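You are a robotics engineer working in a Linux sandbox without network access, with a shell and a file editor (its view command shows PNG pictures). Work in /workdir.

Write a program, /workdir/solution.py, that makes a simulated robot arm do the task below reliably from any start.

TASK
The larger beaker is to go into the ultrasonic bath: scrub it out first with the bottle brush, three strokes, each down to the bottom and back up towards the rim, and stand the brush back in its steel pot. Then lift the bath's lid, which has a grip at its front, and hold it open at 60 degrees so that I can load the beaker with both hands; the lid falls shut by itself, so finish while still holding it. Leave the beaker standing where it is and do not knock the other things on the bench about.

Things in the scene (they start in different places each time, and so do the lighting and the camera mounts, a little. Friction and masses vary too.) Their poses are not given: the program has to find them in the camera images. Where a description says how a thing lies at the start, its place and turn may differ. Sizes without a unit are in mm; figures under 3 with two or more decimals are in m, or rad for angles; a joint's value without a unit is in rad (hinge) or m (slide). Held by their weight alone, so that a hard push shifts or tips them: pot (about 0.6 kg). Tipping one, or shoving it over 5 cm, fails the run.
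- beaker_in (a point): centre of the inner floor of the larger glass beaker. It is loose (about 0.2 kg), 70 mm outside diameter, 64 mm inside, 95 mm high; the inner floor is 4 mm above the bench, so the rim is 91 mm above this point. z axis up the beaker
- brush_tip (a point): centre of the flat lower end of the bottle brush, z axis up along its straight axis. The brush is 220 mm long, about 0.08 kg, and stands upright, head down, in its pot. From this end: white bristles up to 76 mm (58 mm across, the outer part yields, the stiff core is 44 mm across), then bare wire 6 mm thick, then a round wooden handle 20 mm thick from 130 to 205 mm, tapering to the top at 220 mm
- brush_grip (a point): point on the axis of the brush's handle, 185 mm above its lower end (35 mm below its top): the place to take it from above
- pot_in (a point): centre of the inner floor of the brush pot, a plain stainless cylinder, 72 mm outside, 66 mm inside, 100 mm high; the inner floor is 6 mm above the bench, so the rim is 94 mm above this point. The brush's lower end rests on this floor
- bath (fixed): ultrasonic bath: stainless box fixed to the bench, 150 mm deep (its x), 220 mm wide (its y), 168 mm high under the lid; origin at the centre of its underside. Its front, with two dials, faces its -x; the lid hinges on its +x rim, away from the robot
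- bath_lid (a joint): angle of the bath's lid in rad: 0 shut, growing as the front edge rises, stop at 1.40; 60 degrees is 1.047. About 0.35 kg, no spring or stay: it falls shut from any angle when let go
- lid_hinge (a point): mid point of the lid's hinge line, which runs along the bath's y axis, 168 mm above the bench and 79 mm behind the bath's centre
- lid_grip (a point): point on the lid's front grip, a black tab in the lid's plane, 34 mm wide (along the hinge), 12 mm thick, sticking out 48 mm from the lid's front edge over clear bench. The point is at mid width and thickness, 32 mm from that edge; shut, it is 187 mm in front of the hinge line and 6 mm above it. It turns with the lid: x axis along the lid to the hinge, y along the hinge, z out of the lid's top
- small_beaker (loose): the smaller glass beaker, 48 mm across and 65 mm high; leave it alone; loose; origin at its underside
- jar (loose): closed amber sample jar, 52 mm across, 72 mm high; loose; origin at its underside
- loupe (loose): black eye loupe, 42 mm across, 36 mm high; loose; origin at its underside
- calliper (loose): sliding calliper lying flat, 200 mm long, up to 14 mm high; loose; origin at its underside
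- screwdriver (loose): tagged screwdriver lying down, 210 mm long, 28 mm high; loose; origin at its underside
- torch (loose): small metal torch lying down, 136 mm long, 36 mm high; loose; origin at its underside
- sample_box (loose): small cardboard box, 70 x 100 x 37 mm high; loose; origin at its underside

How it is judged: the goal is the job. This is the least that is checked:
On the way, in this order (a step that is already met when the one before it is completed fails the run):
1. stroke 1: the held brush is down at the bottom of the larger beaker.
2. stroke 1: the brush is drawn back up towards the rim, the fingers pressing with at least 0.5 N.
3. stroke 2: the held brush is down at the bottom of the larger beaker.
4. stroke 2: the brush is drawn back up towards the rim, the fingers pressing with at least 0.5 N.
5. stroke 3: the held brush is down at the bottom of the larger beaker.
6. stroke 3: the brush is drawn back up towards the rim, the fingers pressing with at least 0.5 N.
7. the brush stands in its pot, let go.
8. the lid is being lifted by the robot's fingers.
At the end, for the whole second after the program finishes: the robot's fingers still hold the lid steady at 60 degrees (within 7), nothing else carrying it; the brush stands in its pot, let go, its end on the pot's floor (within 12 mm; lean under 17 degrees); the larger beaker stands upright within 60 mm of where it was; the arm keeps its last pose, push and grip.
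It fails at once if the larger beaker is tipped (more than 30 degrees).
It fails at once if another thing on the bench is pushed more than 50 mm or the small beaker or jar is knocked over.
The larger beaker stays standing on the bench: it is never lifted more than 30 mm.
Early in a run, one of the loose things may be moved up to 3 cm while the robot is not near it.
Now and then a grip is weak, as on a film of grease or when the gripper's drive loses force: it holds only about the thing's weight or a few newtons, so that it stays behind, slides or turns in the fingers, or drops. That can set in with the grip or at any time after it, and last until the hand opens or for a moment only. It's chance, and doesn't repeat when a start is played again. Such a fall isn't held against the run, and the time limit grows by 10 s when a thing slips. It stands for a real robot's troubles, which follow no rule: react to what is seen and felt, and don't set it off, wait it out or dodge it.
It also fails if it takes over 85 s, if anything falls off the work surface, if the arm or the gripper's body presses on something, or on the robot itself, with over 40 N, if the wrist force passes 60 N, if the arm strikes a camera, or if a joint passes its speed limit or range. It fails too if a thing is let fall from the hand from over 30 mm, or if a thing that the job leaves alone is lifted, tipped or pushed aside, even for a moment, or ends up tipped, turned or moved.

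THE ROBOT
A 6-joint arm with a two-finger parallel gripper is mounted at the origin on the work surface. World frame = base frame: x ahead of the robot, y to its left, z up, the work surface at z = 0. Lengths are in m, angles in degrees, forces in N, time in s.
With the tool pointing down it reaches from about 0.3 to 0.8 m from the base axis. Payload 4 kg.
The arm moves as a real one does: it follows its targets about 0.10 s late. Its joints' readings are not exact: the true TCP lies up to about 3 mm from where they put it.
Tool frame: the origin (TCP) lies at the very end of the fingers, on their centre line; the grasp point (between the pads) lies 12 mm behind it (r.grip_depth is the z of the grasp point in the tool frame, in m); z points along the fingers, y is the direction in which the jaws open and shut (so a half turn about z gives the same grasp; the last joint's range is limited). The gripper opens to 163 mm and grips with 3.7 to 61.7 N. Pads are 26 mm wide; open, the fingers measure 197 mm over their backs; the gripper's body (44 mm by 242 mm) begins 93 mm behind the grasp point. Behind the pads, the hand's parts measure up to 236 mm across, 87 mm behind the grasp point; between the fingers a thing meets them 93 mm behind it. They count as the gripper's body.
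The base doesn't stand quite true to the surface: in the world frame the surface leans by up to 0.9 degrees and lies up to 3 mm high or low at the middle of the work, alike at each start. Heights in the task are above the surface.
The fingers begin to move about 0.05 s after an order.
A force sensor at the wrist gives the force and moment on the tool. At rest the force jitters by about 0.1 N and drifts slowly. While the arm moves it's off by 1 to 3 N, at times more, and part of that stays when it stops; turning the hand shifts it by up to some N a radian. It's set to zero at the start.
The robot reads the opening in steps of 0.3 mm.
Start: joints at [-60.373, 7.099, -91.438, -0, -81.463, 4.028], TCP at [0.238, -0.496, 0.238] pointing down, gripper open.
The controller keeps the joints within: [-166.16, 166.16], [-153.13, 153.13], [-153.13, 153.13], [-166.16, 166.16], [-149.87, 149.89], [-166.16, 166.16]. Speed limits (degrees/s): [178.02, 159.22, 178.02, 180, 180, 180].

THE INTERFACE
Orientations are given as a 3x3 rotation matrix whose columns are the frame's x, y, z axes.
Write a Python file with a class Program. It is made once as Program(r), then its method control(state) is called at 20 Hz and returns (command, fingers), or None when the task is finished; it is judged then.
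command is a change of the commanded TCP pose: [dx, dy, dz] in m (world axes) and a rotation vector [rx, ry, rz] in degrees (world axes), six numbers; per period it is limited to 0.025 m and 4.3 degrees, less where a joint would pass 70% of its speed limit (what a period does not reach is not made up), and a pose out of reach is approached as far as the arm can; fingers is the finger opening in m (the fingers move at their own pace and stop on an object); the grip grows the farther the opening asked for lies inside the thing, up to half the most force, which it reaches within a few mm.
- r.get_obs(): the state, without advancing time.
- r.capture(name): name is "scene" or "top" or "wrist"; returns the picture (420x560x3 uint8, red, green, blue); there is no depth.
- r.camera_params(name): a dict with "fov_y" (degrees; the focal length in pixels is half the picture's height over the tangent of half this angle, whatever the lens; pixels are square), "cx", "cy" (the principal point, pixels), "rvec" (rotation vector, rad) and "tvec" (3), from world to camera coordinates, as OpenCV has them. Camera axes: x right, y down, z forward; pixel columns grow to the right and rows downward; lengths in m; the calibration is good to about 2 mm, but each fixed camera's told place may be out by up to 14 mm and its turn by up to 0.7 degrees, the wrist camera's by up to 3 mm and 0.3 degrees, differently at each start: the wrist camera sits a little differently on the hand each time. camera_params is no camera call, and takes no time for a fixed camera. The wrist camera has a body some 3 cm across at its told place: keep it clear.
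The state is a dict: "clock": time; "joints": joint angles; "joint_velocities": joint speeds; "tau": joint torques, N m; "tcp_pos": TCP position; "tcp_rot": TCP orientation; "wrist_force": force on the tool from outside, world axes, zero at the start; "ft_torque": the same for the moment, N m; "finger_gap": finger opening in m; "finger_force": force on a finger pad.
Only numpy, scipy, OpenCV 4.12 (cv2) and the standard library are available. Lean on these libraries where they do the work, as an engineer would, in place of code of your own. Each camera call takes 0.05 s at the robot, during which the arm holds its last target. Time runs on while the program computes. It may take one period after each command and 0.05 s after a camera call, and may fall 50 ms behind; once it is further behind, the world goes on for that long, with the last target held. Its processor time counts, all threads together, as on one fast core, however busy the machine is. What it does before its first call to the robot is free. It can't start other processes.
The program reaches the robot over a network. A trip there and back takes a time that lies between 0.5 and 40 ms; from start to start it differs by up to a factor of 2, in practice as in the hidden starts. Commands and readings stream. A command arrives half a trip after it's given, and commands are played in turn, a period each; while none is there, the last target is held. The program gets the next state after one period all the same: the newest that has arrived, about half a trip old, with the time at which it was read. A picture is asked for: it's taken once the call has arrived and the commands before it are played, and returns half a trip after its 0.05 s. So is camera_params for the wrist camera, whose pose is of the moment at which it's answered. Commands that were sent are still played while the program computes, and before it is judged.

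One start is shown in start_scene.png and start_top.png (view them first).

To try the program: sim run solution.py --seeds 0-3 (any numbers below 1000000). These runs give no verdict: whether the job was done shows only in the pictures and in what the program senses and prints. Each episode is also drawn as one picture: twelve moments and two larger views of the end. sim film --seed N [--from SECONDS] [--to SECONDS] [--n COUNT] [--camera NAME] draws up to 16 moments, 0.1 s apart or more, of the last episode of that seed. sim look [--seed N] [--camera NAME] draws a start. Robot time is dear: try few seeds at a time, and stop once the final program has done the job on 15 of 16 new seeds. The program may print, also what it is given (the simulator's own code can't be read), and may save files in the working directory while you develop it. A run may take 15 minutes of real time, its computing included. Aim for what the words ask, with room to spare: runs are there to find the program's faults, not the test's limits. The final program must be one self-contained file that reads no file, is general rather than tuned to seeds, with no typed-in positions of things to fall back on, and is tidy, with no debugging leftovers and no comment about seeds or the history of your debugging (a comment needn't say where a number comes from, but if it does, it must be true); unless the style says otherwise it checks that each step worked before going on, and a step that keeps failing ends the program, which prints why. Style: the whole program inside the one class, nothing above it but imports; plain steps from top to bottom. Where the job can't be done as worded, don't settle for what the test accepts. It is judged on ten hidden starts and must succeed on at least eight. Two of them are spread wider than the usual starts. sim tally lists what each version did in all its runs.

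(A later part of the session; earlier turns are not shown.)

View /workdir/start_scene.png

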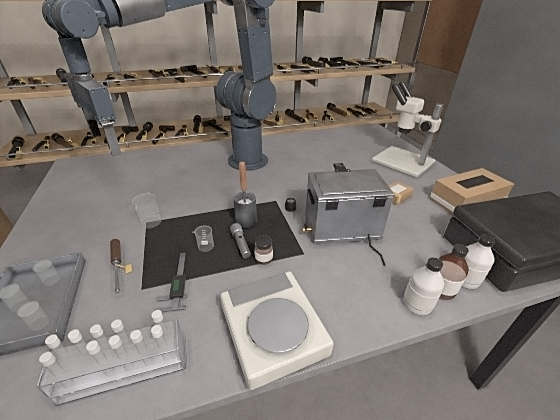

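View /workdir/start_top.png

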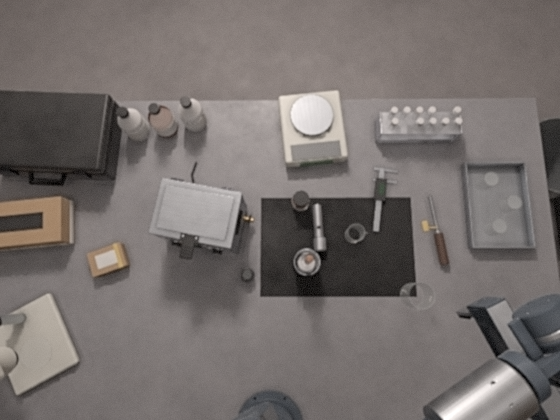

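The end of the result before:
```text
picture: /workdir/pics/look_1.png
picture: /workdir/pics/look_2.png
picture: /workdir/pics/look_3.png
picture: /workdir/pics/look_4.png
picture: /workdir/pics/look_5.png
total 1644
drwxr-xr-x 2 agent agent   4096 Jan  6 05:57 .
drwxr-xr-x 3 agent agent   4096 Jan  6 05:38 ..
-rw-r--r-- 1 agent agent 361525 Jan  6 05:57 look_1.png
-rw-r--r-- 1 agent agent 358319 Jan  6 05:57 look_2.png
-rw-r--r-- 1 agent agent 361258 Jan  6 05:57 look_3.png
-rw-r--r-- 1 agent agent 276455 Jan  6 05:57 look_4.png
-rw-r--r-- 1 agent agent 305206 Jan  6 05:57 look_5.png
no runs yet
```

```bash
cd /workdir; python3 -c "
import cv2,numpy as np
I=[cv2.imread(f'pics/look_{i}.png') for i in range(1,6)]
print([i.shape for i in I])
I.append(I[0]*0)
cv2.imwrite('m.png',np.vstack([np.hstack(I[:3]),np.hstack(I[3:])]))"
```

View /workdir/m.png

```text
[(420, 560, 3), (420, 560, 3), (420, 560, 3), (420, 560, 3), (420, 560, 3)]
```

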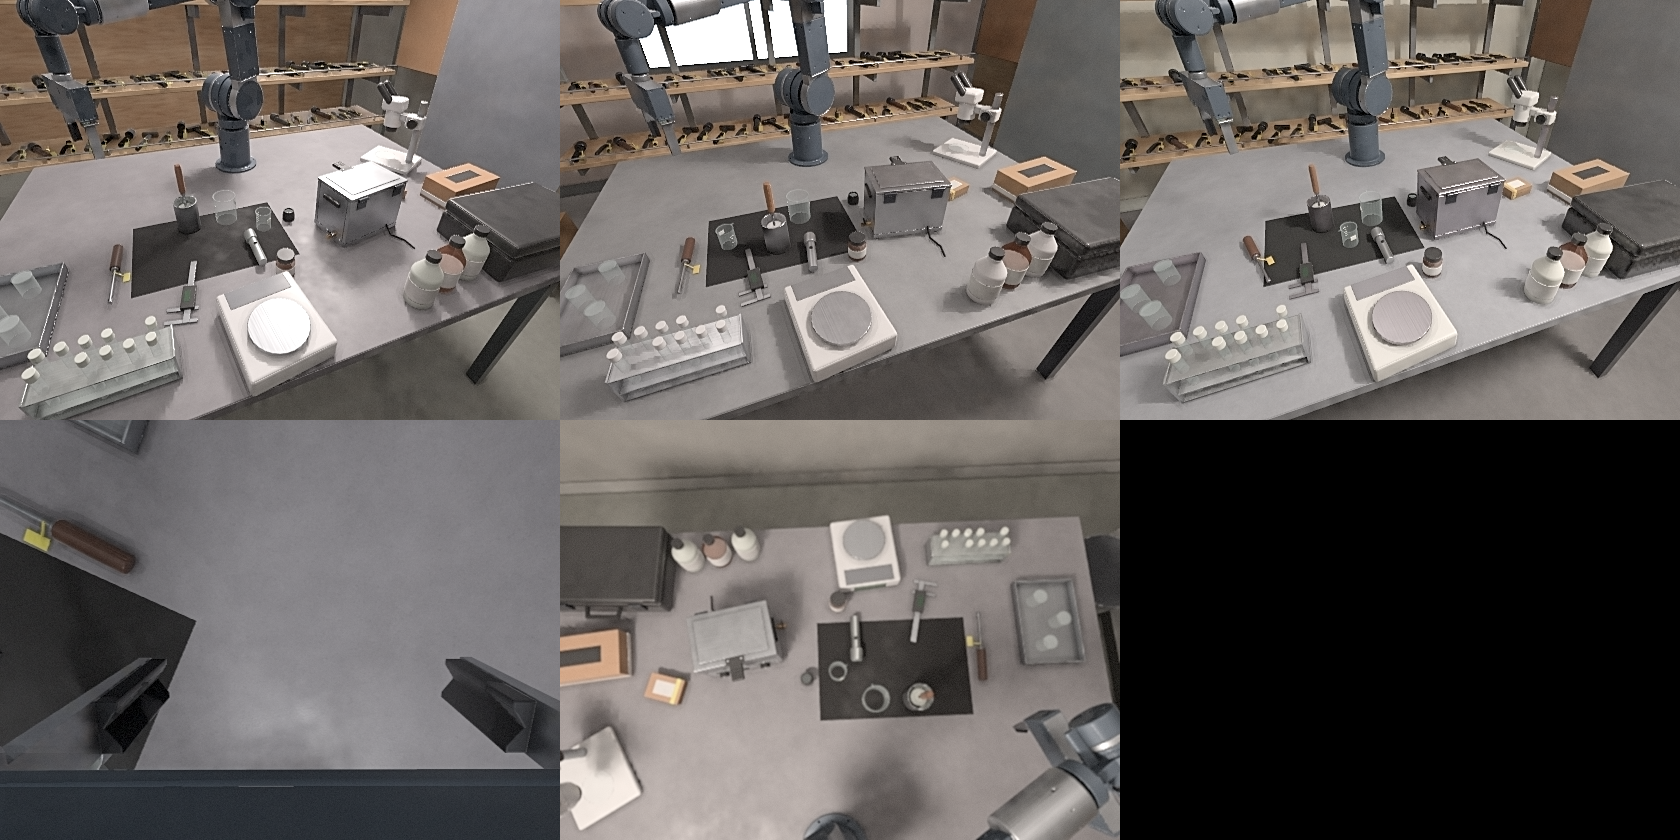

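```bash
cd /workdir; mkdir -p d; cat > p0.py <<'E'
import numpy as np, cv2
np.set_printoptions(precision=4,suppress=True)
class Program:
    def __init__(s,r):
        s.r=r
    def control(s,st):
        r=s.r
        print(st, r.grip_depth, [a for a in dir(r) if not a.startswith('_')])
        for n in ('scene','top','wrist'):
            p=r.camera_params(n); print(n,p)
            R=cv2.Rodrigues(np.array(p['rvec'],float))[0]; c=-R.T@np.array(p['tvec'])
            print(c,R.T)
        T=np.array(st['tcp_rot']); print(T.T@(c-st['tcp_pos']), T.T@R.T)
        return None
E
sim run p0.py --seeds 0
```

```bash
cd /workdir; rm pics/look*; for s in 2 3 4 5 6 7 8 9 10 11 12 13; do sim look --seed $s --camera top; done > l.txt; python3 -c "
import cv2,numpy as np
I=[cv2.imread(l.split()[-1]) for l in open('l.txt')]
cv2.imwrite('m.png',np.vstack([np.hstack(I[i:i+3]) for i in range(0,12,3)]))"
```

View /workdir/m.png

```text
seed 0: ran (1.3 s)
  peaks (forces smoothed over 0.04 s; joint_speed as a share of its limit): {'wrist_N': 0.02, 'joint_speed': 0.0}
  printed:
    {'clock': 0.0, 'joints': array([-60.3729,   7.1242, -91.5031,   0.003 , -81.4632,   4.0265]), 'joint_velocities': array([ 0.0443, -0.0258, -0.0853, -0.0323, -0.0652, -0.0076]), 'tau': array([ -0.1607, -28.5684,  23.5356,  -0.8643,   0.0146,   0.0041]), 'tcp_pos': array([ 0.2374, -0.4955,  0.2377]), 'tcp_rot': array([[ 0.4321, -0.9018, -0.0007],
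           [-0.9018, -0.4321,  0.0014],
           [-0.0016,  0.0001, -1.    ]]), 'wrist_force': array([0., 0., 0.]), 'ft_torque': array([-0.0001, -0.0008,  0.0005]), 'finger_force': 0.0, 'finger_gap': 0.16343000000000002} -0.0115 ['MotionError', 'camera_params', 'capture', 'get_obs', 'grip_depth']
    scene {'fov_y': 69.57107658836088, 'cx': 279.52739028822333, 'cy': 211.32852868505742, 'rvec': array([ 1.8624,  1.3453, -0.6561]), 'tvec': array([-0.1706, -0.2334,  1.3909])}
    [ 1.2384 -0.2495  0.6498] [[ 0.321   0.5717 -0.755 ]
     [ 0.947  -0.1817  0.2651]
     [ 0.0144 -0.8001 -0.5997]]
    top {'fov_y': 53.45794687314252, 'cx': 275.5111226559951, 'cy': 207.3546694133936, 'rvec': array([ 2.1011, -2.1295,  0.2077]), 'tvec': array([-0.0277,  0.6217,  1.1542])}
    [ 0.3808 -0.0384  1.2542] [[-0.013  -0.9802  0.1977]
     [-0.9999  0.0136  0.0019]
     [-0.0045 -0.1976 -0.9803]]
    wrist {'fov_y': 68.20884534836321, 'cx': 283.16899583180253, 'cy': 212.40521353159397, 'rvec': array([-0.68  ,  2.9924,  0.3564]), 'tvec': array([0.015 , 0.503 , 0.5458])}
    [ 0.2802 -0.55    0.4124] [[-0.9018 -0.4201 -0.1014]
     [-0.4322  0.8766  0.2118]
     [-0.0001  0.2349 -0.972 ]]
    [ 0.0674 -0.015  -0.1748] [[ 0.0001 -0.9724 -0.2333]
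     [ 1.      0.0001 -0.0002]
     [ 0.0002 -0.2333  0.9724]]
1 run
```

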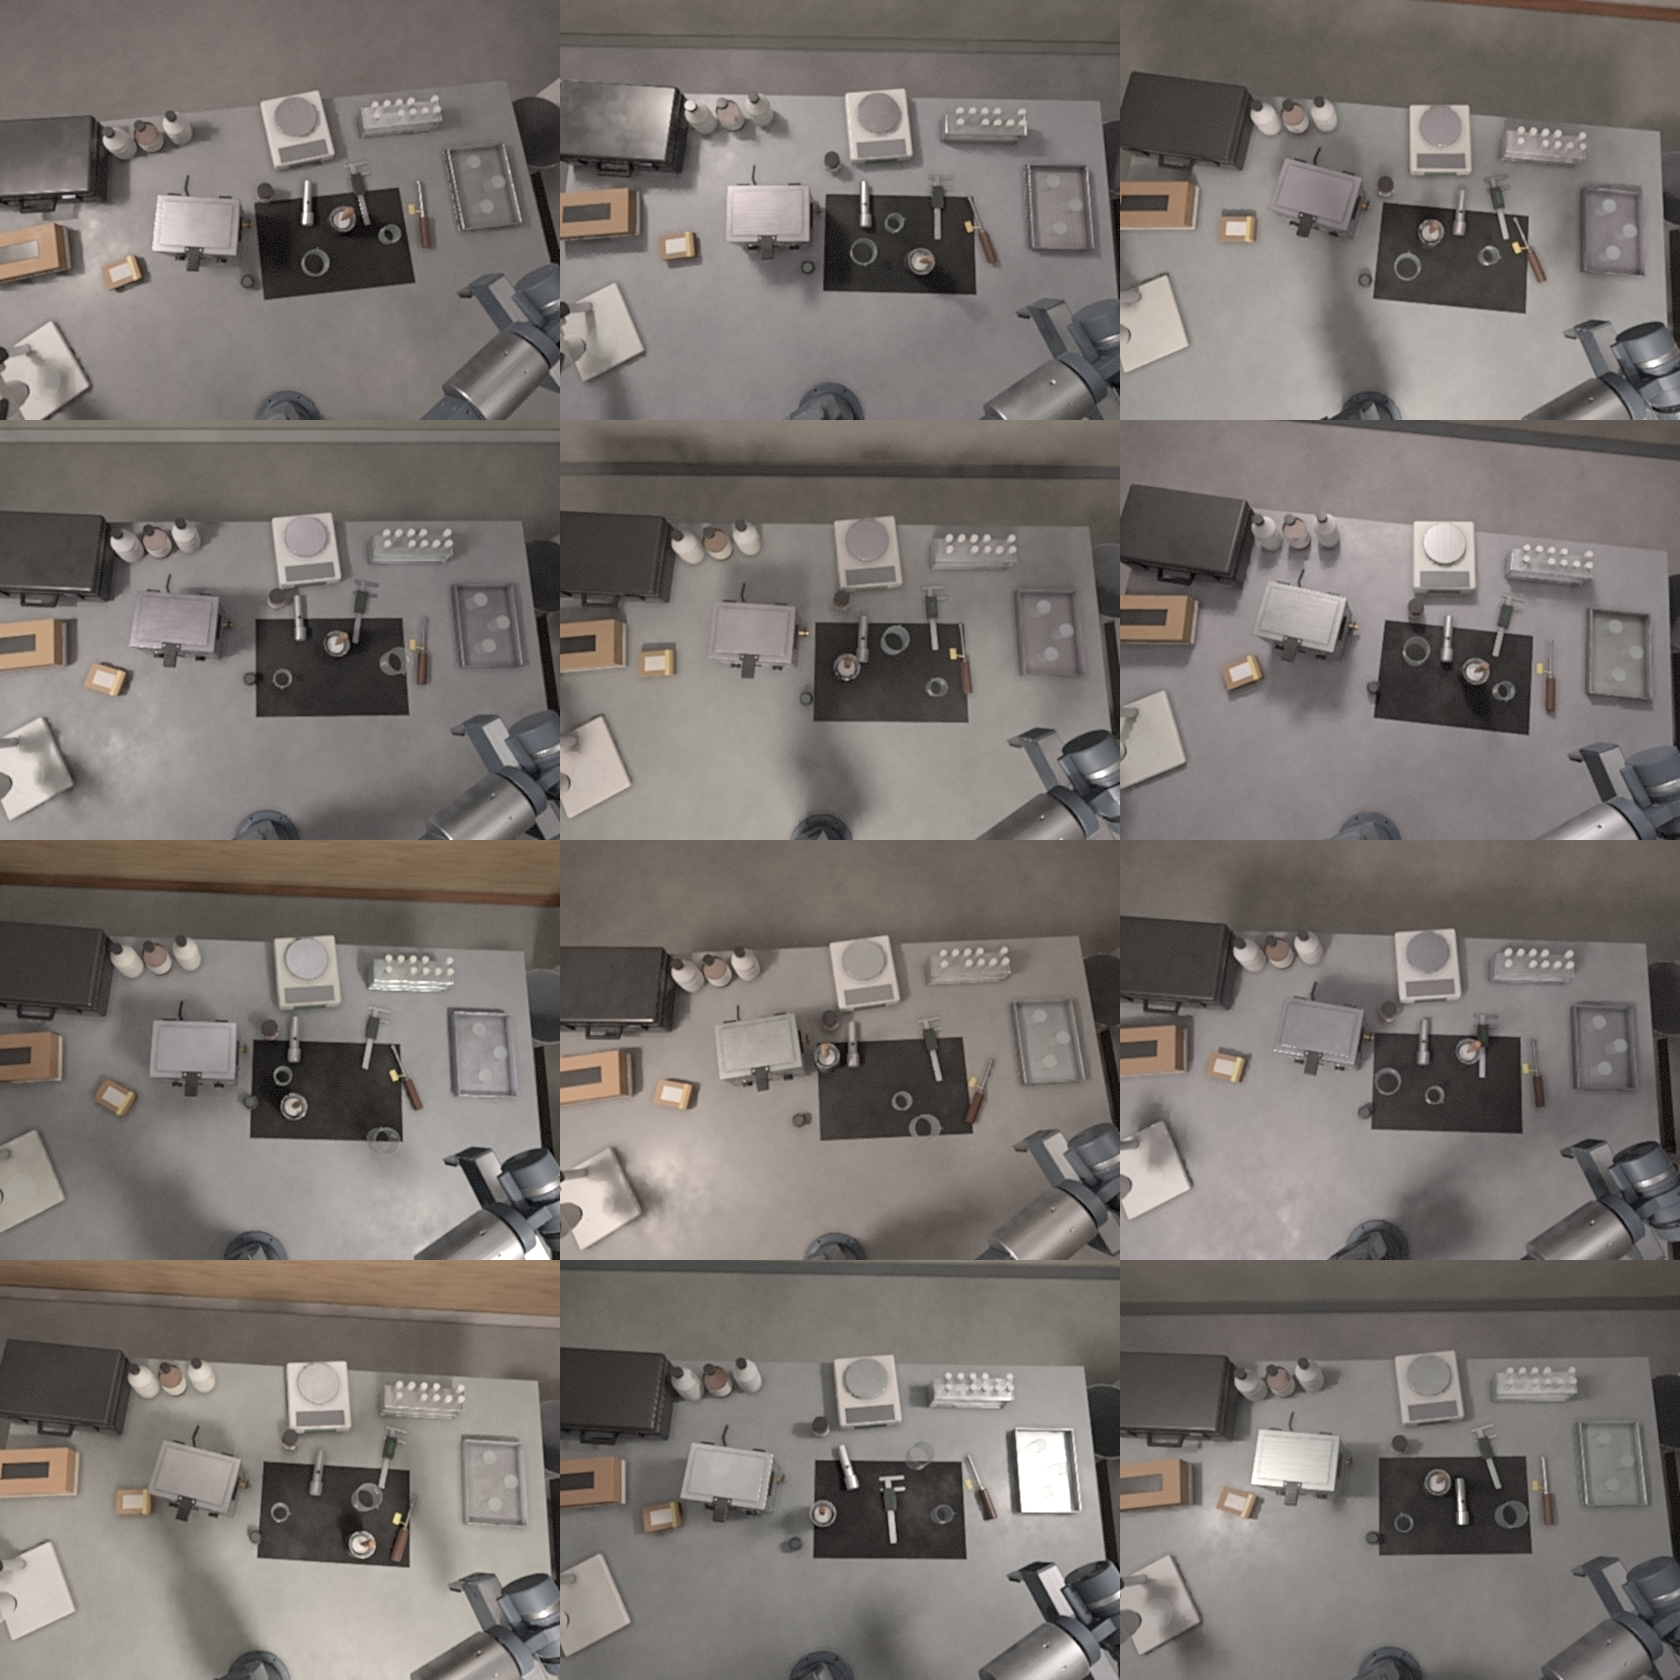

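```bash
cd /workdir; cat > p1.py <<'E'
import numpy as np, cv2, pickle
from scipy.spatial.transform import Rotation as Rot
np.set_printoptions(precision=4,suppress=True)
class Program:
    def __init__(s,r):
        s.r=r; s.g=s.run(); s.log=[]; s.views=[]
    def control(s,st):
        s.st=st; s.log.append(st)
        return next(s.g,None)
    def snap(s,n):
        s.views.append((n,s.r.capture(n),s.r.camera_params(n),s.st))
    def ori(s,yaw,tilt=0):
        return Rot.from_euler('ZY',[yaw,-tilt],degrees=True).as_matrix()@np.diag([1,-1,-1.])
    def move(s,p,R,T,f=.163):
        dp=np.array(p)-s.st['tcp_pos']; dr=Rot.from_matrix(R@s.st['tcp_rot'].T).as_rotvec(degrees=True)
        u=np.linspace(0,1,int(T*20)+1); u=u*u*(3-2*u)
        for d in np.diff(u): yield np.r_[dp*d,dr*d],f
        for i in range(5): yield np.zeros(6),f
        print(s.st['clock'],s.st['tcp_pos']-p,s.st['joints'],s.st['wrist_force'])
        s.snap('wrist')
    def run(s):
        s.snap('scene'); s.snap('top')
        yield from s.move([.42,-.28,.38],s.ori(0),1.5)
        yield from s.move([.47,-.10,.38],s.ori(0),.8)
        yield from s.move([.47,.12,.36],s.ori(0),.9)
        yield from s.move([.38,.2,.30],s.ori(0,40),1.2,.06)
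        k='%.4f'%s.views[0][2]['fov_y']+'_%.4f'%s.views[0][2]['tvec'][2]
        print(k)
        pickle.dump((s.views,s.log),open(f'd/s_{k}.pkl','wb'))
E
sim run p1.py --seeds 0; sim run p1.py --seeds 11-13; ls d
```

```text
seed 0: ran (7.01 s)
  peaks (forces smoothed over 0.04 s; joint_speed as a share of its limit): {'wrist_N': 1.47, 'joint_speed': 0.38}
  printed:
    1.85 [-0.0001 -0.0004  0.0005] [-29.3504  -0.3805 -83.2151   0.0029 -97.1228 -29.3571] [-0.5372 -0.0189 -0.2982]
    2.95 [0.0005 0.0004 0.0011] [ -7.3516  -4.2288 -86.8809   0.0027 -97.2239  -7.4361] [-0.5809 -0.2047 -0.0196]
    4.1583 [-0.001  -0.0008 -0.0019] [ 18.7825  -3.7719 -89.0418   0.077  -94.996   18.8996] [-0.6447 -0.5003 -0.1132]
    5.6583 [0.0004 0.0006 0.0014] [  57.7343  -45.1092 -137.5223  -35.9878  -67.7535   65.7977] [-0.4162 -0.1012 -0.2976]
    69.5711_1.3909
seed 0 drawn, picture: /workdir/pics/film_2_0.png
1 run
seed 11: ran (7.02 s)
  peaks (forces smoothed over 0.04 s; joint_speed as a share of its limit): {'wrist_N': 1.47, 'joint_speed': 0.38}
  printed:
    1.85 [-0.0001 -0.0004  0.0005] [-29.3518  -0.3785 -83.212    0.003  -97.1255 -29.3594] [ 0.1074 -0.0615  0.1375]
    2.9583 [0.0006 0.0005 0.0011] [ -7.3527  -4.23   -86.8776   0.0326 -97.2215  -7.4376] [ 0.276  -0.1796  0.2945]
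    4.1583 [-0.001  -0.0011 -0.0019] [ 18.7829  -3.7702 -89.044    0.0319 -95.0085  18.9019] [ 0.1078 -0.2533 -0.0801]
    5.6667 [0.0004 0.0008 0.0014] [  57.7392  -45.1127 -137.52    -35.9661  -67.7405   65.7915] [-0.1712 -0.0603 -0.0147]
    69.5711_1.3752
seed 12: ran (7.02 s)
  peaks (forces smoothed over 0.04 s; joint_speed as a share of its limit): {'wrist_N': 1.47, 'joint_speed': 0.38}
  printed:
    1.85 [-0.0001 -0.0004  0.0005] [-29.3514  -0.3799 -83.2124   0.0035 -97.1243 -29.3586] [-0.292  -0.1524 -0.0071]
    2.9583 [0.0006 0.0005 0.0011] [ -7.3516  -4.229  -86.8786   0.0275 -97.2235  -7.4364] [-0.2123 -0.0993 -0.074 ]
    4.1583 [-0.001  -0.0011 -0.0019] [ 18.7824  -3.7727 -89.0459   0.0284 -95.0074  18.9007] [-0.273  -0.0425 -0.0582]
    5.6667 [0.0003 0.0008 0.0014] [  57.7398  -45.1119 -137.5196  -35.9565  -67.7347   65.7892] [-0.0228 -0.1436 -0.4066]
    69.5711_1.3870
seed 13: ran (7.02 s)
  peaks (forces smoothed over 0.04 s; joint_speed as a share of its limit): {'wrist_N': 1.47, 'joint_speed': 0.38}
  printed:
    1.85 [-0.0001 -0.0004  0.0005] [-29.3513  -0.3824 -83.2158   0.0031 -97.1233 -29.3588] [ 0.2011 -0.2415  0.0273]
    2.9583 [0.0006 0.0005 0.0011] [ -7.3519  -4.2266 -86.8779   0.0228 -97.2235  -7.4359] [ 0.4603 -0.1355  0.165 ]
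    4.1583 [-0.001  -0.001  -0.0019] [ 18.7833  -3.7726 -89.0444   0.0446 -95.0053  18.9001] [ 0.4049 -0.2244 -0.0511]
    5.6583 [0.0004 0.0007 0.0014] [  57.7349  -45.1112 -137.521   -35.9709  -67.7422   65.7933] [-0.0894  0.0132 -0.2673]
    69.5711_1.4046
seed 11 drawn, picture: /workdir/pics/film_5_11.png
seed 12 drawn, picture: /workdir/pics/film_5_12.png
seed 13 drawn, picture: /workdir/pics/film_5_13.png
3 run
s_69.5711_1.3752.pkl
s_69.5711_1.3870.pkl
s_69.5711_1.3909.pkl
s_69.5711_1.4046.pkl
```

```bash
cd /workdir; python3 -c "
import cv2,numpy as np,pickle,glob
rows=[]
for f in sorted(glob.glob('d/s_*')):
    v,l=pickle.load(open(f,'rb'))
    rows.append(np.vstack([x[1][...,::-1] for x in v[2:]]))
cv2.imwrite('m.png',np.hstack(rows[:3]))"
```

View /workdir/m.png

View /workdir/pics/film_5_12.png

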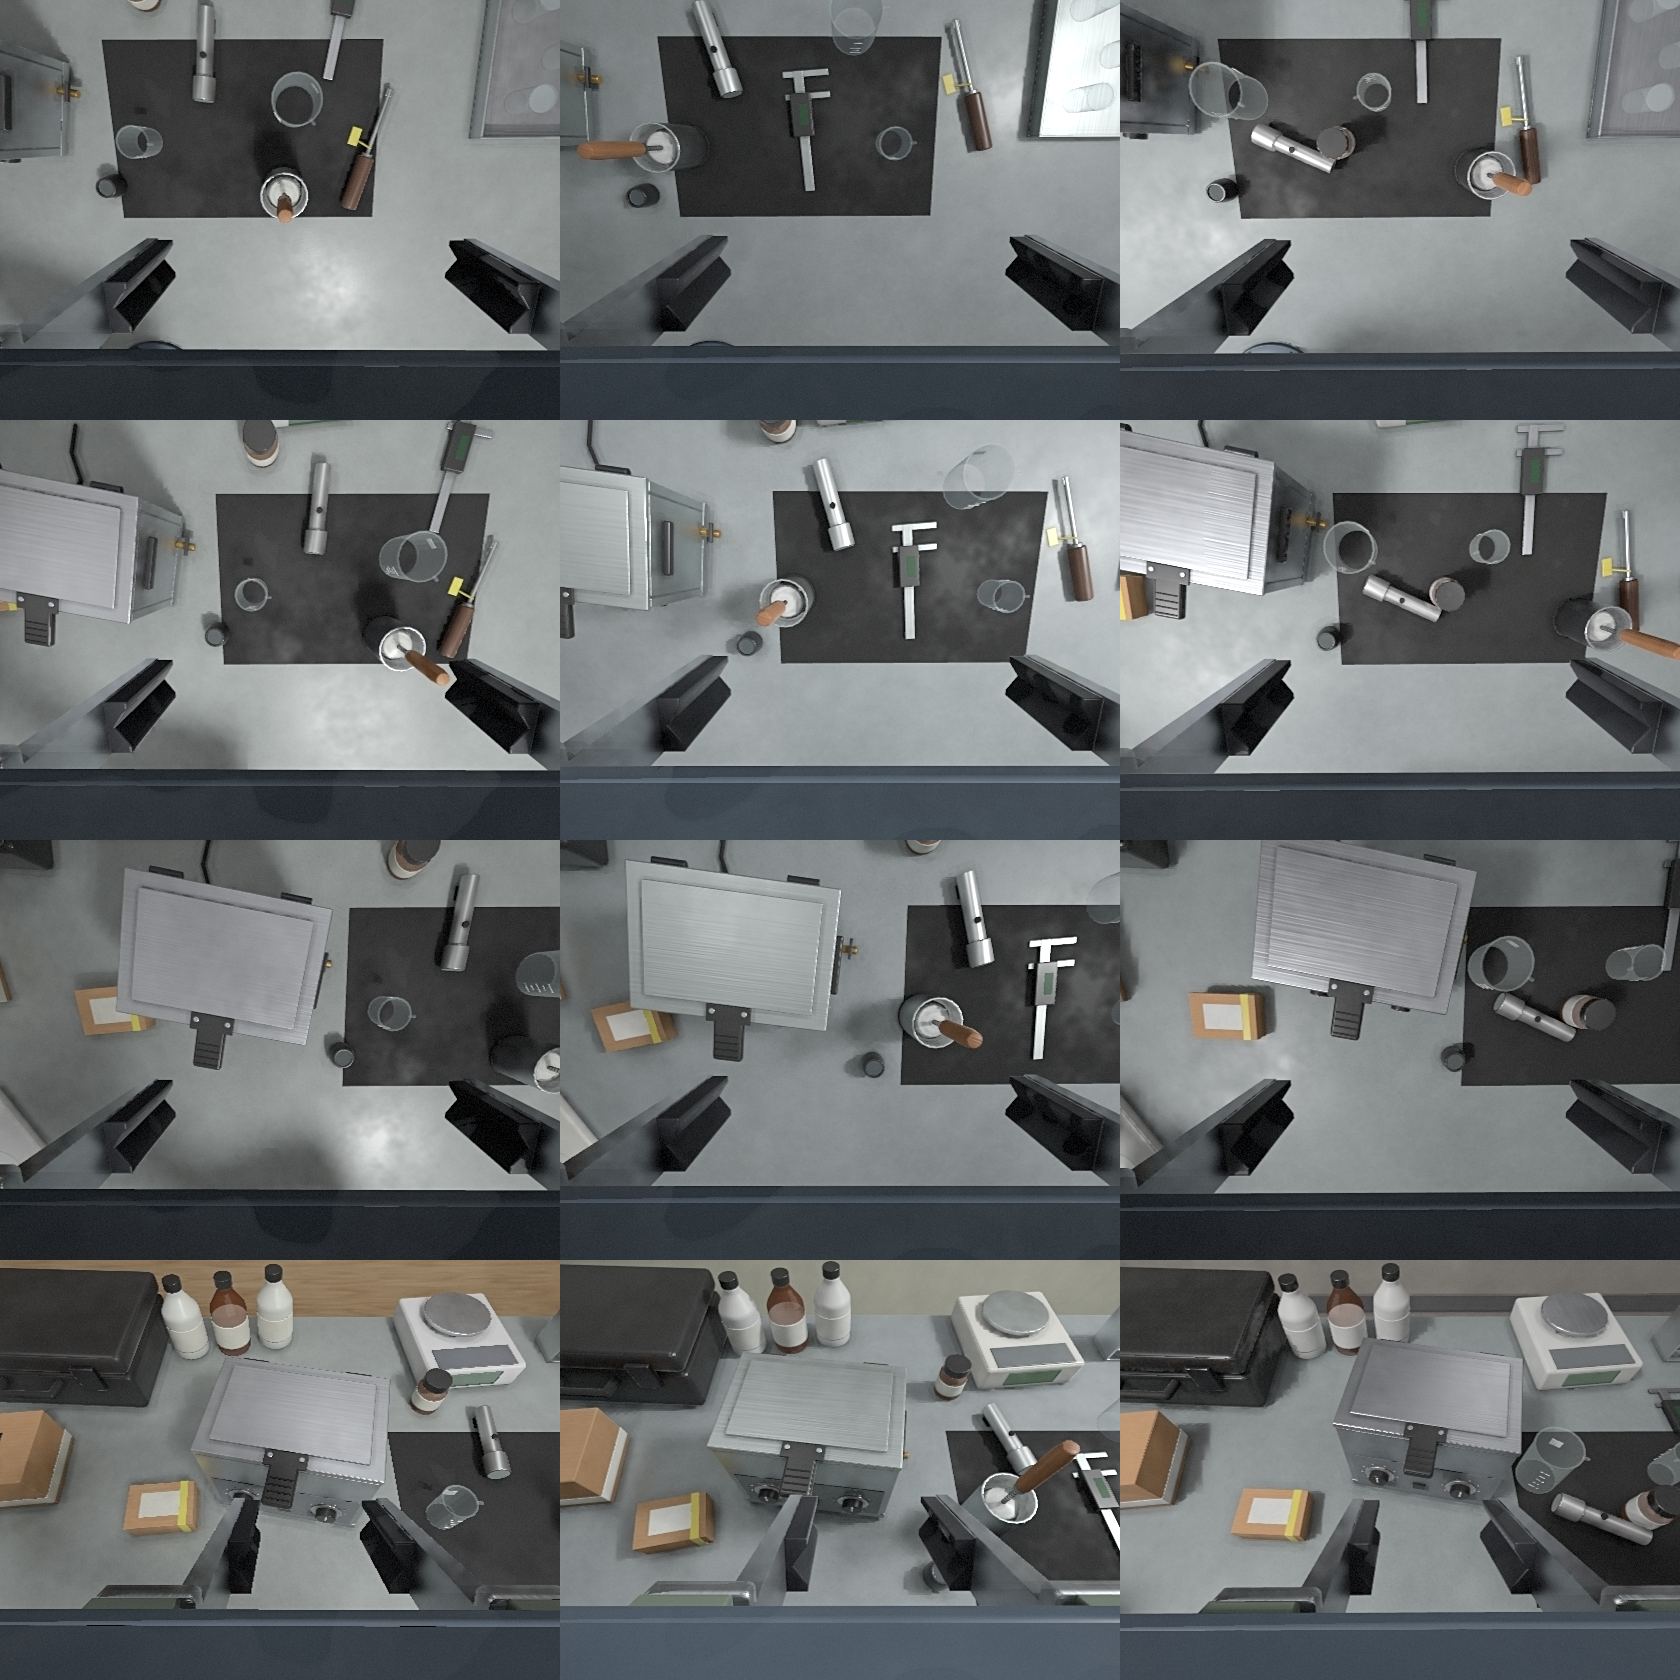

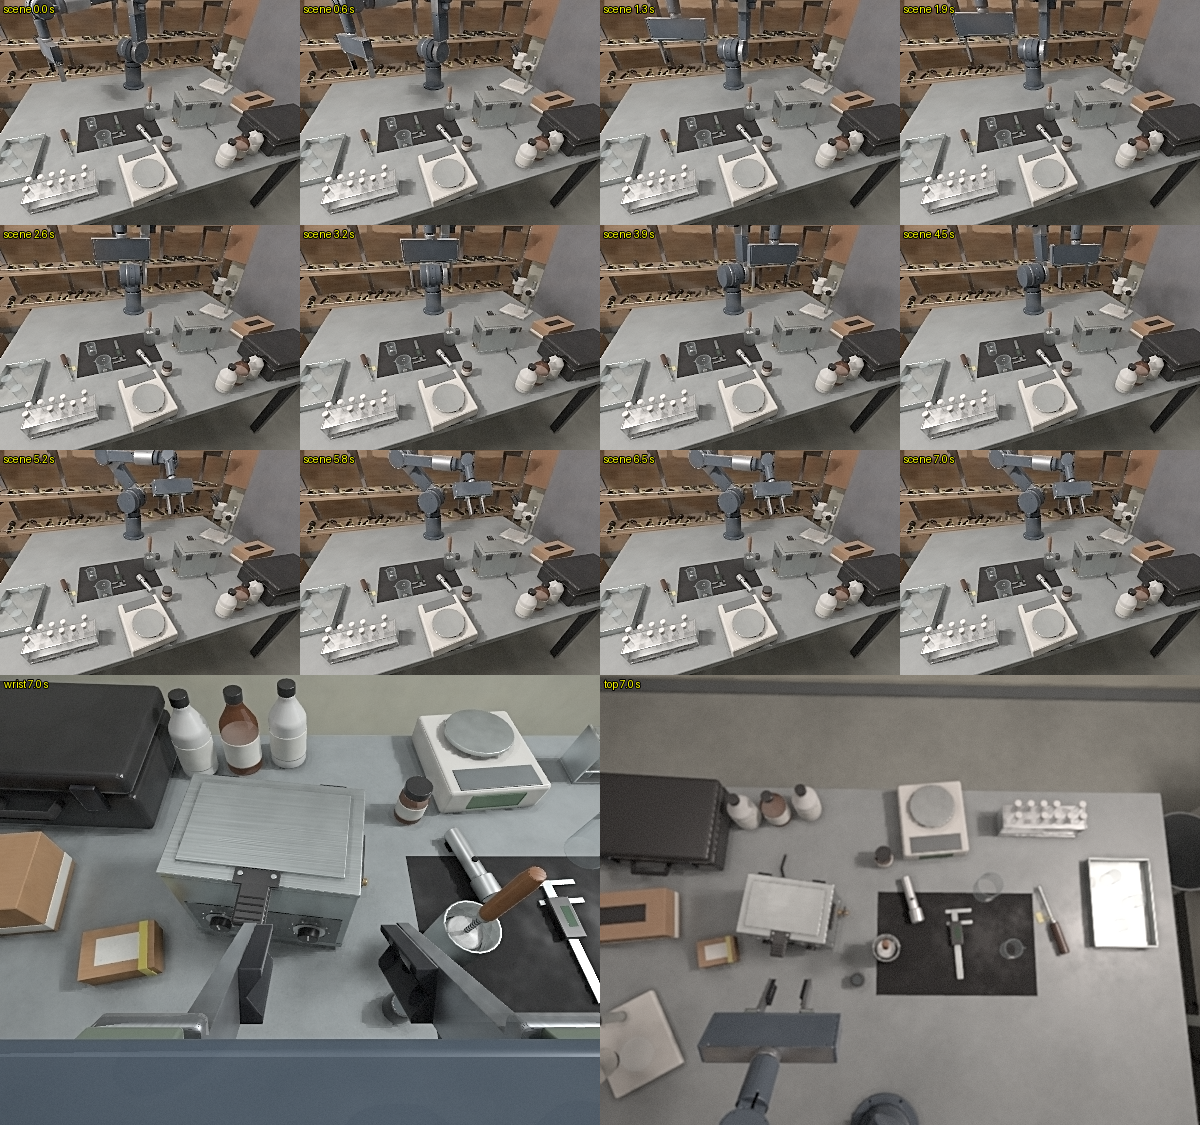

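```bash
cd /workdir; cat > u.py <<'E'
import cv2,numpy as np,pickle,glob
np.set_printoptions(precision=4,suppress=True,linewidth=160)
def proj(p,P):
    R=cv2.Rodrigues(np.array(p['rvec'],float))[0]; c=P@R.T+p['tvec']; f=210/np.tan(np.radians(p['fov_y'])/2)
    return c[...,:2]/c[...,2:]*f+[p['cx'],p['cy']]
def ortho(v,z,x0,x1,y0,y1,res):
    X,Y=np.meshgrid(np.arange(x1,x0,-res),np.arange(y1,y0,-res),indexing='ij')
    uv=proj(v[2],np.dstack([X,Y,X*0+z])).astype('f4')
    return cv2.remap(v[1],uv,None,cv2.INTER_CUBIC)[...,::-1]
E
cat > a.py <<'E'
from u import *
D=[pickle.load(open(f,'rb')) for f in sorted(glob.glob('d/s_*'))]
v=D[1][0]
g=lambda a:(255*(a/255.)**.5).astype('u1')
a=np.hstack([cv2.resize(g(v[2][1][215:365,x:x+200,::-1]),None,fx=4,fy=4,interpolation=cv2.INTER_CUBIC) for x in (0,360)])
b=np.hstack([ortho(D[i][0][4],.18,.38,.70,.06,.38,.0004)[:800,:800] for i in (1,2)])
cv2.imwrite('m.png',np.vstack([a,b]))
for d in D:
    x=d[0][3]; p=x[2]; st=x[3];R=cv2.Rodrigues(p['rvec'])[0]; c=-R.T@p['tvec'];T=st['tcp_rot']
    print(p['fov_y'],p['cx'],T.T@(c-st['tcp_pos']),(T.T@R.T)[:,2])
from scipy.optimize import least_squares
from scipy.spatial.transform import Rotation as Rot
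L=D[0][1]; Q=np.radians([s['joints'] for s in L]); P=np.array([s['tcp_pos'] for s in L]); RR=np.array([s['tcp_rot'] for s in L])
import itertools
def rots(Q,sg):
    R=Rot.identity(len(Q)); o=[]
    for i,a in enumerate('zyyzyz'):
        R=R*Rot.from_euler(a,Q[:,i]*sg[i]); o.append(R.as_matrix())
    return o
for sg in itertools.product([1,-1],repeat=6):
    o=rots(Q,sg); E=o[-1].transpose(0,2,1)@RR
    if E.std(0).max()<.02:
        print(sg,E.mean(0))
        A=np.stack([o[0][:,:,2],o[0][:,:,0],o[0][:,:,1],o[1][:,:,2],o[2][:,:,2],o[2][:,:,0],o[3][:,:,1],o[4][:,:,2]],-1).reshape(-1,8)
        x=np.linalg.lstsq(A,P.ravel(),rcond=None)[0]; print(x,abs(A@x-P.ravel()).max())
E
python3 a.py
```

View /workdir/m.png

```text
68.20884534836321 283.16899583180253 [ 0.0674 -0.015  -0.1747] [-0.2336 -0.0002  0.9723]
68.20884534836321 283.16899583180253 [ 0.0674 -0.015  -0.1747] [-0.2336 -0.0002  0.9723]
68.20884534836321 283.16899583180253 [ 0.0675 -0.015  -0.1747] [-0.2336 -0.0002  0.9723]
68.20884534836321 283.16899583180253 [ 0.0674 -0.015  -0.1747] [-0.2335 -0.0002  0.9723]
(1, 1, -1, 1, -1, 1) [[-1. -0. -0.]
 [ 0. -1.  0.]
 [-0.  0.  1.]]
[ 0.2974  0.      0.0154  0.362   0.5095 -0.     -0.054   0.3425] 6.106226635438361e-16
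```

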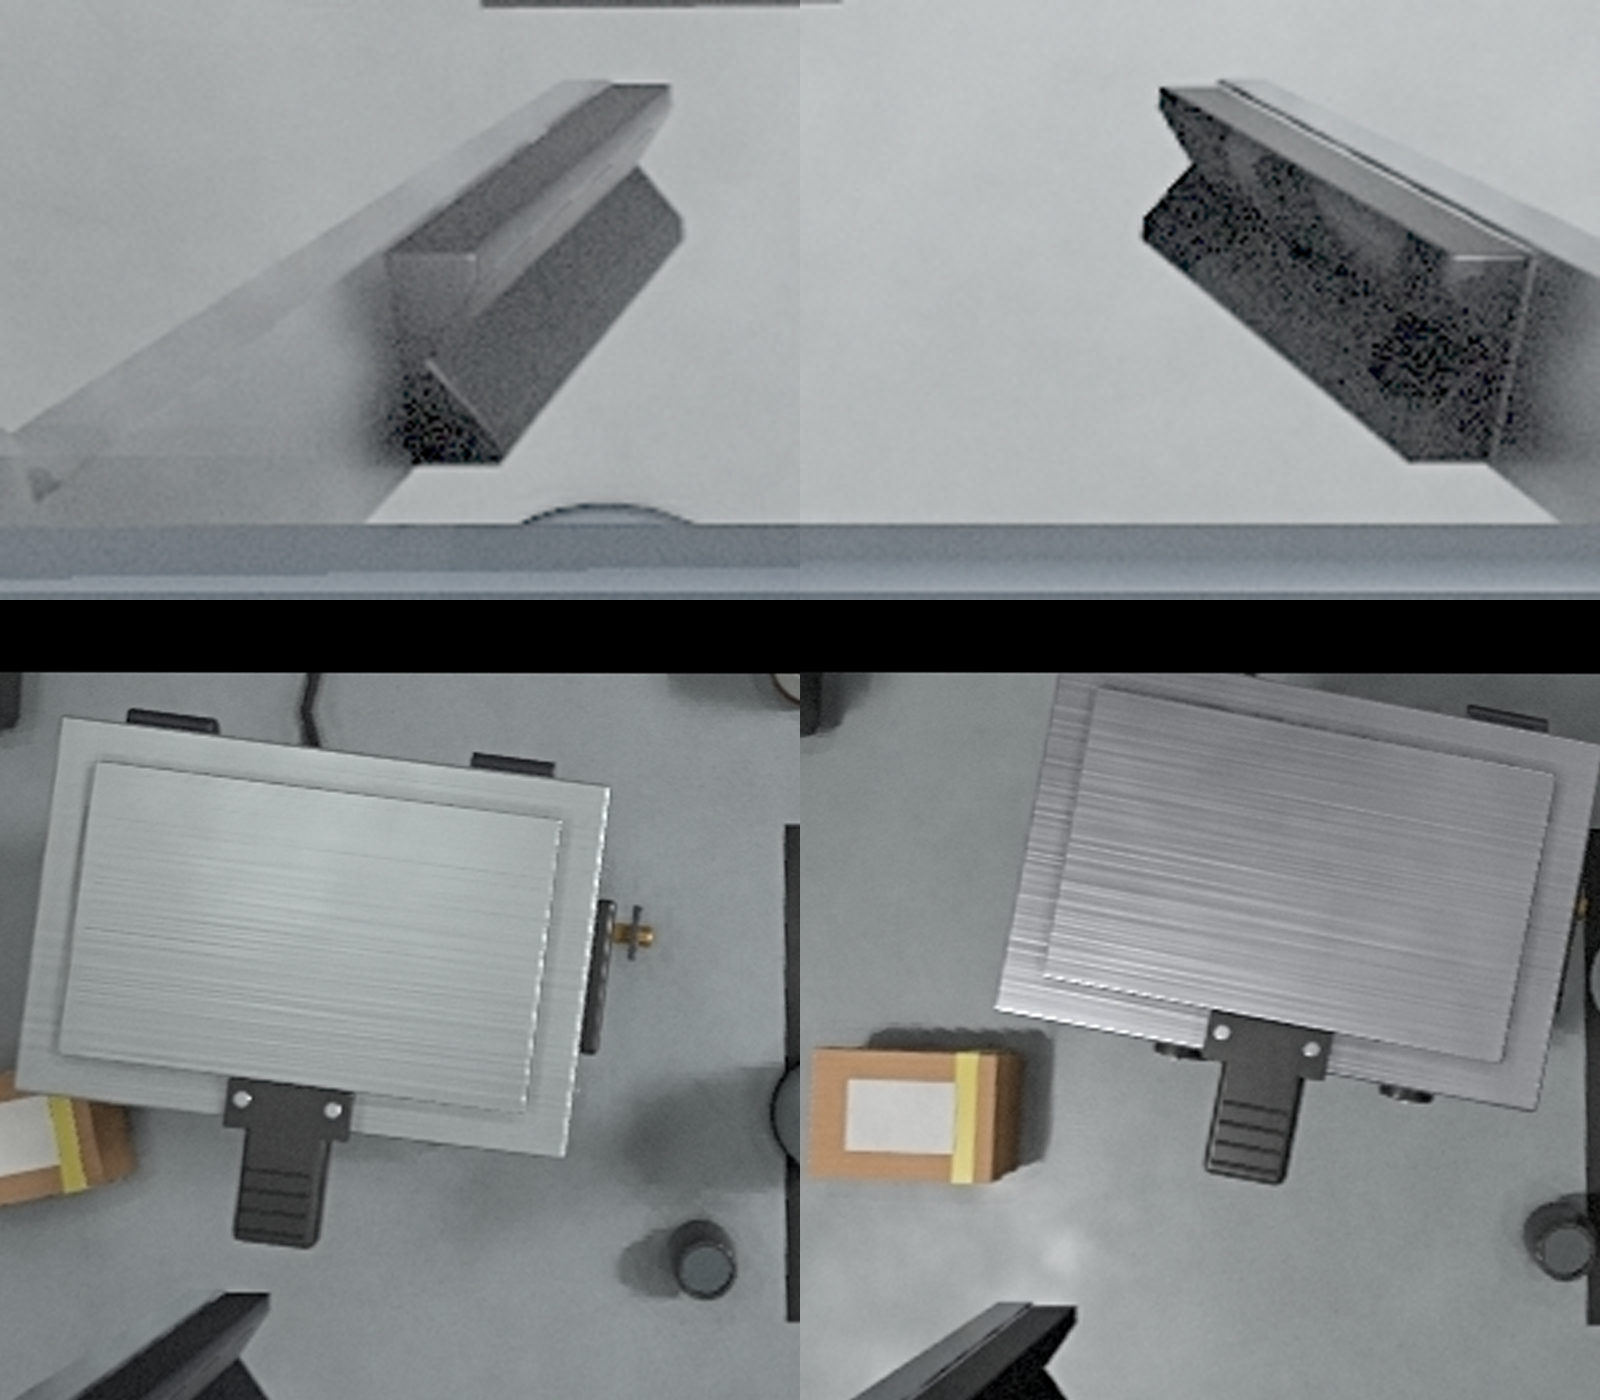

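```bash
cd /workdir; cat > solution.py <<'E'
import cv2
import numpy as np
from scipy.ndimage import map_coordinates, maximum_filter
from scipy.optimize import minimize
from scipy.spatial.transform import Rotation


class Program:
    """Scrub the beaker, stand the brush back in its pot, hold the bath's lid open.

    The steps are generators that yield one command per period; `job` lists them in order.
    Lengths are in m, angles in degrees, forces in N.
    """

    class Failed(Exception):
        """A step cannot be done; the message says why."""

    class Slipped(Exception):
        """The thing in the hand is not where it was gripped."""

    PERIOD = 0.05
    TRIES = 4
    STROKES = 3

    # Robot
    SHOULDER = np.array([0.0, 0.0, 0.297])
    HAND_LENGTH = 0.343              # wrist centre to TCP
    UPPER_ARM, FOREARM = 0.362, 0.510
    BODY_ROW = 335                   # the gripper's body fills the wrist picture below this row
    SURVEY = [(0.40, -0.33), (0.55, -0.30), (0.57, -0.09), (0.42, -0.07), (0.47, 0.13), (0.54, 0.27)]
    SURVEY_Z = 0.40
    TRAVEL_Z = 0.30                  # the fingers clear the brush, the held brush clears the rims

    # Brush, measured from its lower end
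    HOLD = 0.165                     # finger tips, so that the pads are centred on the grip point
    HANDLE_MIDDLE = 0.177
    STROKE = 0.070

    # Lid, in a frame at the grip point with x towards the hinge
    HINGE = np.array([0.187, 0.0, -0.006])
    TAB_Z = 0.174
    TAB_WIDTH = 0.034
    LID_ANGLE = 60.0
    LID_OUTLINE = [(0.032, 0.027), (0.032, 0.111), (0.184, 0.111),
                   (0.184, -0.111), (0.032, -0.111), (0.032, -0.027)]
    TAB_OUTLINE = [(-0.016, 0.017), (0.029, 0.017), (0.029, 0.025), (0.048, 0.025), (0.048, -0.025),
                   (0.029, -0.025), (0.029, -0.017), (-0.016, -0.017), (-0.016, 0.017)]

    def __init__(self, r):
        self.r = r
        self.camera_shift = np.zeros(3)
        self.pot = dict(name="pot", radius=0.0345, rim=0.100, floor=0.006)
        self.beaker = dict(name="beaker", radius=0.0335, rim=0.095, floor=0.004)

    # ---------------------------------------------------------------- seeing

    def view(self, image, params, hand):
        """A picture with its camera; the told place is corrected by the measured mounting error."""
        turn = cv2.Rodrigues(np.asarray(params["rvec"], float))[0]
        return dict(image=image, grey=cv2.cvtColor(image, cv2.COLOR_RGB2GRAY).astype(np.float32),
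                    turn=turn, place=-turn.T @ params["tvec"] + hand @ self.camera_shift,
                    focal=image.shape[0] / 2 / np.tan(np.radians(params["fov_y"]) / 2),
                    centre=np.array([params["cx"], params["cy"]]))

    @staticmethod
    def project(view, points):
        local = (points - view["place"]) @ view["turn"].T
        return local[..., :2] / local[..., 2:] * view["focal"] + view["centre"]

    def sample(self, view, picture, points):
        """Values of a picture at world points; NaN where the camera does not see them."""
        pixels = self.project(view, points)
        return map_coordinates(picture[:self.BODY_ROW], [pixels[..., 1], pixels[..., 0]],
                               order=1, cval=np.nan)

    @staticmethod
    def grid(low, high, z, step):
        """World points of a level plane, indexed [x, y]."""
        x, y = np.mgrid[low[0]:high[0]:step, low[1]:high[1]:step]
        return np.dstack([x, y, np.full_like(x, z)])

    def edges(self, views, plane):
        """Edge directions in a plane, as doubled angles, averaged over the views.

        Faint edges count nearly as much as strong ones; edges at other heights smear out.
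        """
        total, seen = 0, 0
        for view in views:
            flat = self.sample(view, cv2.GaussianBlur(view["grey"], None, 0.7), plane)
            gx, gy = np.gradient(flat)
            field = np.dstack([gx * gx - gy * gy, 2 * gx * gy]) / (gx * gx + gy * gy + 2.0)[..., None]
            total, seen = total + np.nan_to_num(field), seen + np.isfinite(field)
        return (total / np.maximum(seen, min(len(views), 1.5))).astype(np.float32)

    @staticmethod
    def match(field, points, normals, step):
        """How well an outline fits an edge field at each place, from -1 to 1."""
        cells = np.rint(points[:, :2] / step).astype(int)
        half = np.abs(cells).max()
        kernel = np.zeros((2 * half + 1, 2 * half + 1, 2), np.float32)
        nx, ny = normals[:, 0], normals[:, 1]
        np.add.at(kernel, tuple(cells.T + half), np.c_[nx * nx - ny * ny, 2 * nx * ny] / len(points))
        return sum(cv2.filter2D(field[..., i], -1, kernel[..., i], borderType=cv2.BORDER_CONSTANT)
                   for i in range(2))

    @staticmethod
    def spokes(count):
        angle = np.linspace(0, 2 * np.pi, count, endpoint=False)
        return np.c_[np.cos(angle), np.sin(angle), np.zeros(count)]

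    def rim_candidates(self, views, vessel, low, high, step):
        """(score, centre) of the circles most like the vessel's rim, best first."""
        plane = self.grid(low, high, vessel["rim"], step)
        spokes = self.spokes(180)
        points = np.vstack([spokes * (vessel["radius"] + side) for side in (-0.0015, 0.0015)])
        score = self.match(self.edges(views, plane), points, np.vstack([spokes, spokes]), step)
        peaks = (score == maximum_filter(score, int(0.04 / step))) & (score > 0.15)
        return sorted(zip(score[peaks], plane[peaks][:, :2]), key=lambda peak: -peak[0])

    def rim_centre(self, view, vessel):
        """Exact centre of the rim near its last known place, or None."""
        found = self.rim_candidates([view], vessel, vessel["xy"] - 0.085, vessel["xy"] + 0.085, 0.001)
        found = [xy for _, xy in found if np.linalg.norm(xy - vessel["xy"]) < 0.045]
        if not found:
            return None
        radii = vessel["radius"] + np.arange(-0.004, 0.0041, 0.0005)
        rings = radii[:, None, None] * self.spokes(120) + [*found[0], vessel["rim"]]
        grey = cv2.GaussianBlur(view["grey"], None, 0.7)

        def blur(shift_mm):
            steps = np.diff(self.sample(view, grey, rings + [*shift_mm / 1000, 0]), axis=0)
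            return -np.sum(np.tanh(np.nan_to_num(steps) / 2).mean(axis=1) ** 2)

        return found[0] + self.polish(blur, 2) / 1000

    @staticmethod
    def polish(cost, size):
        """Local minimum of a cost near zero, for unknowns of order one."""
        simplex = np.vstack([np.zeros(size), np.eye(size)])
        return minimize(cost, simplex[0], method="Nelder-Mead",
                        options=dict(initial_simplex=simplex, xatol=0.03, fatol=1.0)).x

    @staticmethod
    def wood(view):
        """1 where the picture has the colour of the brush's handle."""
        hsv = cv2.cvtColor(cv2.GaussianBlur(view["image"], None, 0.8), cv2.COLOR_RGB2HSV)
        return cv2.inRange(hsv, (4, 70, 30), (18, 255, 255)).astype(np.float32) / 255

    def handle_above(self, views, xy):
        """Share of the views that show wood where a brush standing at xy has its handle."""
        patch = self.grid(xy - 0.015, xy + 0.015, self.HANDLE_MIDDLE, 0.002)
        shares = np.array([self.sample(view, self.wood(view), patch).mean() for view in views])
        return np.sum(shares > 0.2) / max(np.isfinite(shares).sum(), 1)

    def lid_outline(self, yaw):
        """Points and normals along the edges of the shut lid and its tab, about the grip point."""
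        points, normals = [], []
        for corners, z, spacing in ((self.LID_OUTLINE, 0.0, 0.003), (self.TAB_OUTLINE, 0.006, 0.001)):
            for a, b in zip(np.array(corners), np.array(corners[1:])):
                length = np.linalg.norm(b - a)
                for point in np.linspace(a, b, int(length / spacing))[2:-2]:
                    points.append([*point, z])
                    normals.append([(a[1] - b[1]) / length, (b[0] - a[0]) / length, 0])
        turn = Rotation.from_euler("z", yaw, degrees=True)
        return turn.apply(points), turn.apply(normals)

    def find_lid(self, views, low, high, yaws, step):
        """(score, grip point, yaw) of the best fit of the shut lid's outline."""
        plane = self.grid(low, high, self.TAB_Z + 0.003, step)
        field = self.edges(views, plane)
        scores = np.array([self.match(field, *self.lid_outline(yaw), step) for yaw in yaws])
        k, i, j = np.unravel_index(scores.argmax(), scores.shape)
        return scores.max(), np.array([*plane[i, j, :2], self.TAB_Z]), yaws[k]
E
cat > a.py <<'E'
from u import *
from solution import Program
import time
cv2.setNumThreads(1)
for f in sorted(glob.glob('d/s_*')):
    V,_=pickle.load(open(f,'rb')); P=Program(None)
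    vs=[P.view(v[1],v[2],v[3]['tcp_rot']) for v in V[2:5]]
    for ves in (P.pot,P.beaker):
        t=time.time();c=P.rim_candidates(vs,ves,(.2,-.55),(.8,.4),.0015)
        print(ves['name'],round(time.time()-t,2),[(round(float(s),2),xy,float(P.handle_above(vs,xy))) for s,xy in c[:4]])
        for s,xy in c[:2]:
            ves['xy']=xy; print('    ',[P.rim_centre(v,ves) for v in vs])
    t=time.time();print(P.find_lid(vs,(.25,-.3),(.85,.55),np.arange(-45,46,2.5),.002),time.time()-t)
E
python3 a.py
```

```text
pot 0.1 [(0.83, array([ 0.542, -0.283]), 0.0), (0.77, array([ 0.4055, -0.2665]), 1.0), (0.23, array([ 0.4775, -0.2455]), 0.0), (0.23, array([0.44 , 0.227]), 0.0)]
     [array([ 0.5396, -0.2839]), array([ 0.5406, -0.2815]), None]
     [array([ 0.4034, -0.2664]), array([ 0.4032, -0.266 ]), array([ 0.403 , -0.2677])]
beaker 0.07 [(0.86, array([ 0.5405, -0.2845]), 0.0), (0.75, array([ 0.4025, -0.268 ]), 1.0), (0.24, array([ 0.479, -0.247]), 0.0), (0.24, array([0.6725, 0.164 ]), 0.0)]
     [array([ 0.5402, -0.2841]), array([ 0.5405, -0.2836]), None]
     [array([ 0.4026, -0.2665]), array([ 0.4016, -0.268 ]), array([ 0.3972, -0.2697])]
(np.float32(0.7252831), array([0.446, 0.222, 0.174]), np.float64(-10.0)) 0.398759126663208
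pot 0.06 [(0.66, array([0.4745, 0.0035]), 1.0), (0.48, array([ 0.6515, -0.2785]), 0.0), (0.27, array([0.4175, 0.044 ]), 0.0), (0.26, array([ 0.4715, -0.3295]), 0.0)]
     [array([0.4741, 0.0062]), array([0.4737, 0.0039]), array([0.4743, 0.0022])]
     [array([ 0.6492, -0.279 ]), array([ 0.6521, -0.2808]), None]
beaker 0.06 [(0.6, array([0.473, 0.005]), 1.0), (0.52, array([ 0.653 , -0.2815]), 0.0), (0.28, array([ 0.4715, -0.3355]), 0.0), (0.27, array([ 0.4925, -0.3385]), 0.0)]
     [array([0.4739, 0.0091]), array([0.4733, 0.0047]), array([0.4736, 0.0008])]
     [array([ 0.6544, -0.2827]), array([ 0.6533, -0.2829]), None]
(np.float32(0.70669), array([0.458, 0.27 , 0.174]), np.float64(-7.5)) 0.3956615924835205
pot 0.06 [(0.8, array([ 0.5525, -0.007 ]), 0.0), (0.65, array([ 0.4355, -0.394 ]), 1.0), (0.3, array([0.497 , 0.2645]), 0.0), (0.27, array([0.485, 0.35 ]), 1.0)]
     [array([ 0.5521, -0.0064]), array([ 0.5526, -0.0067]), array([ 0.5537, -0.0046])]
     [array([ 0.434 , -0.3946]), array([ 0.4348, -0.3934]), None]
beaker 0.05 [(0.72, array([ 0.554 , -0.0055]), 0.0), (0.66, array([ 0.434 , -0.3955]), 1.0), (0.33, array([0.4985, 0.2645]), 0.0), (0.26, array([0.497 , 0.3845]), 1.0)]
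     [array([ 0.5528, -0.0036]), array([ 0.5527, -0.006 ]), array([ 0.5538, -0.0062])]
     [array([ 0.4336, -0.3959]), array([ 0.434 , -0.3965]), None]
(np.float32(0.653282), array([0.484, 0.2  , 0.174]), np.float64(-10.0)) 0.3598358631134033
pot 0.06 [(0.76, array([ 0.554 , -0.1435]), 1.0), (0.76, array([ 0.464, -0.355]), 0.5), (0.36, array([ 0.659, -0.031]), 0.0), (0.24, array([0.506, 0.332]), 1.0)]
     [array([ 0.5547, -0.143 ]), array([ 0.5544, -0.1438]), array([ 0.5551, -0.1455])]
     [array([ 0.4639, -0.3553]), array([ 0.4641, -0.3538]), None]
beaker 0.06 [(0.74, array([ 0.4625, -0.358 ]), 0.5), (0.67, array([ 0.5555, -0.145 ]), 1.0), (0.39, array([ 0.662, -0.031]), 0.0), (0.23, array([0.506 , 0.3335]), 1.0)]
     [array([ 0.4637, -0.3562]), array([ 0.4633, -0.3567]), None]
     [array([ 0.5554, -0.1416]), array([ 0.5546, -0.1444]), array([ 0.5552, -0.1486])]
(np.float32(0.5812567), array([0.5  , 0.252, 0.174]), np.float64(-5.0)) 0.4151134490966797
```

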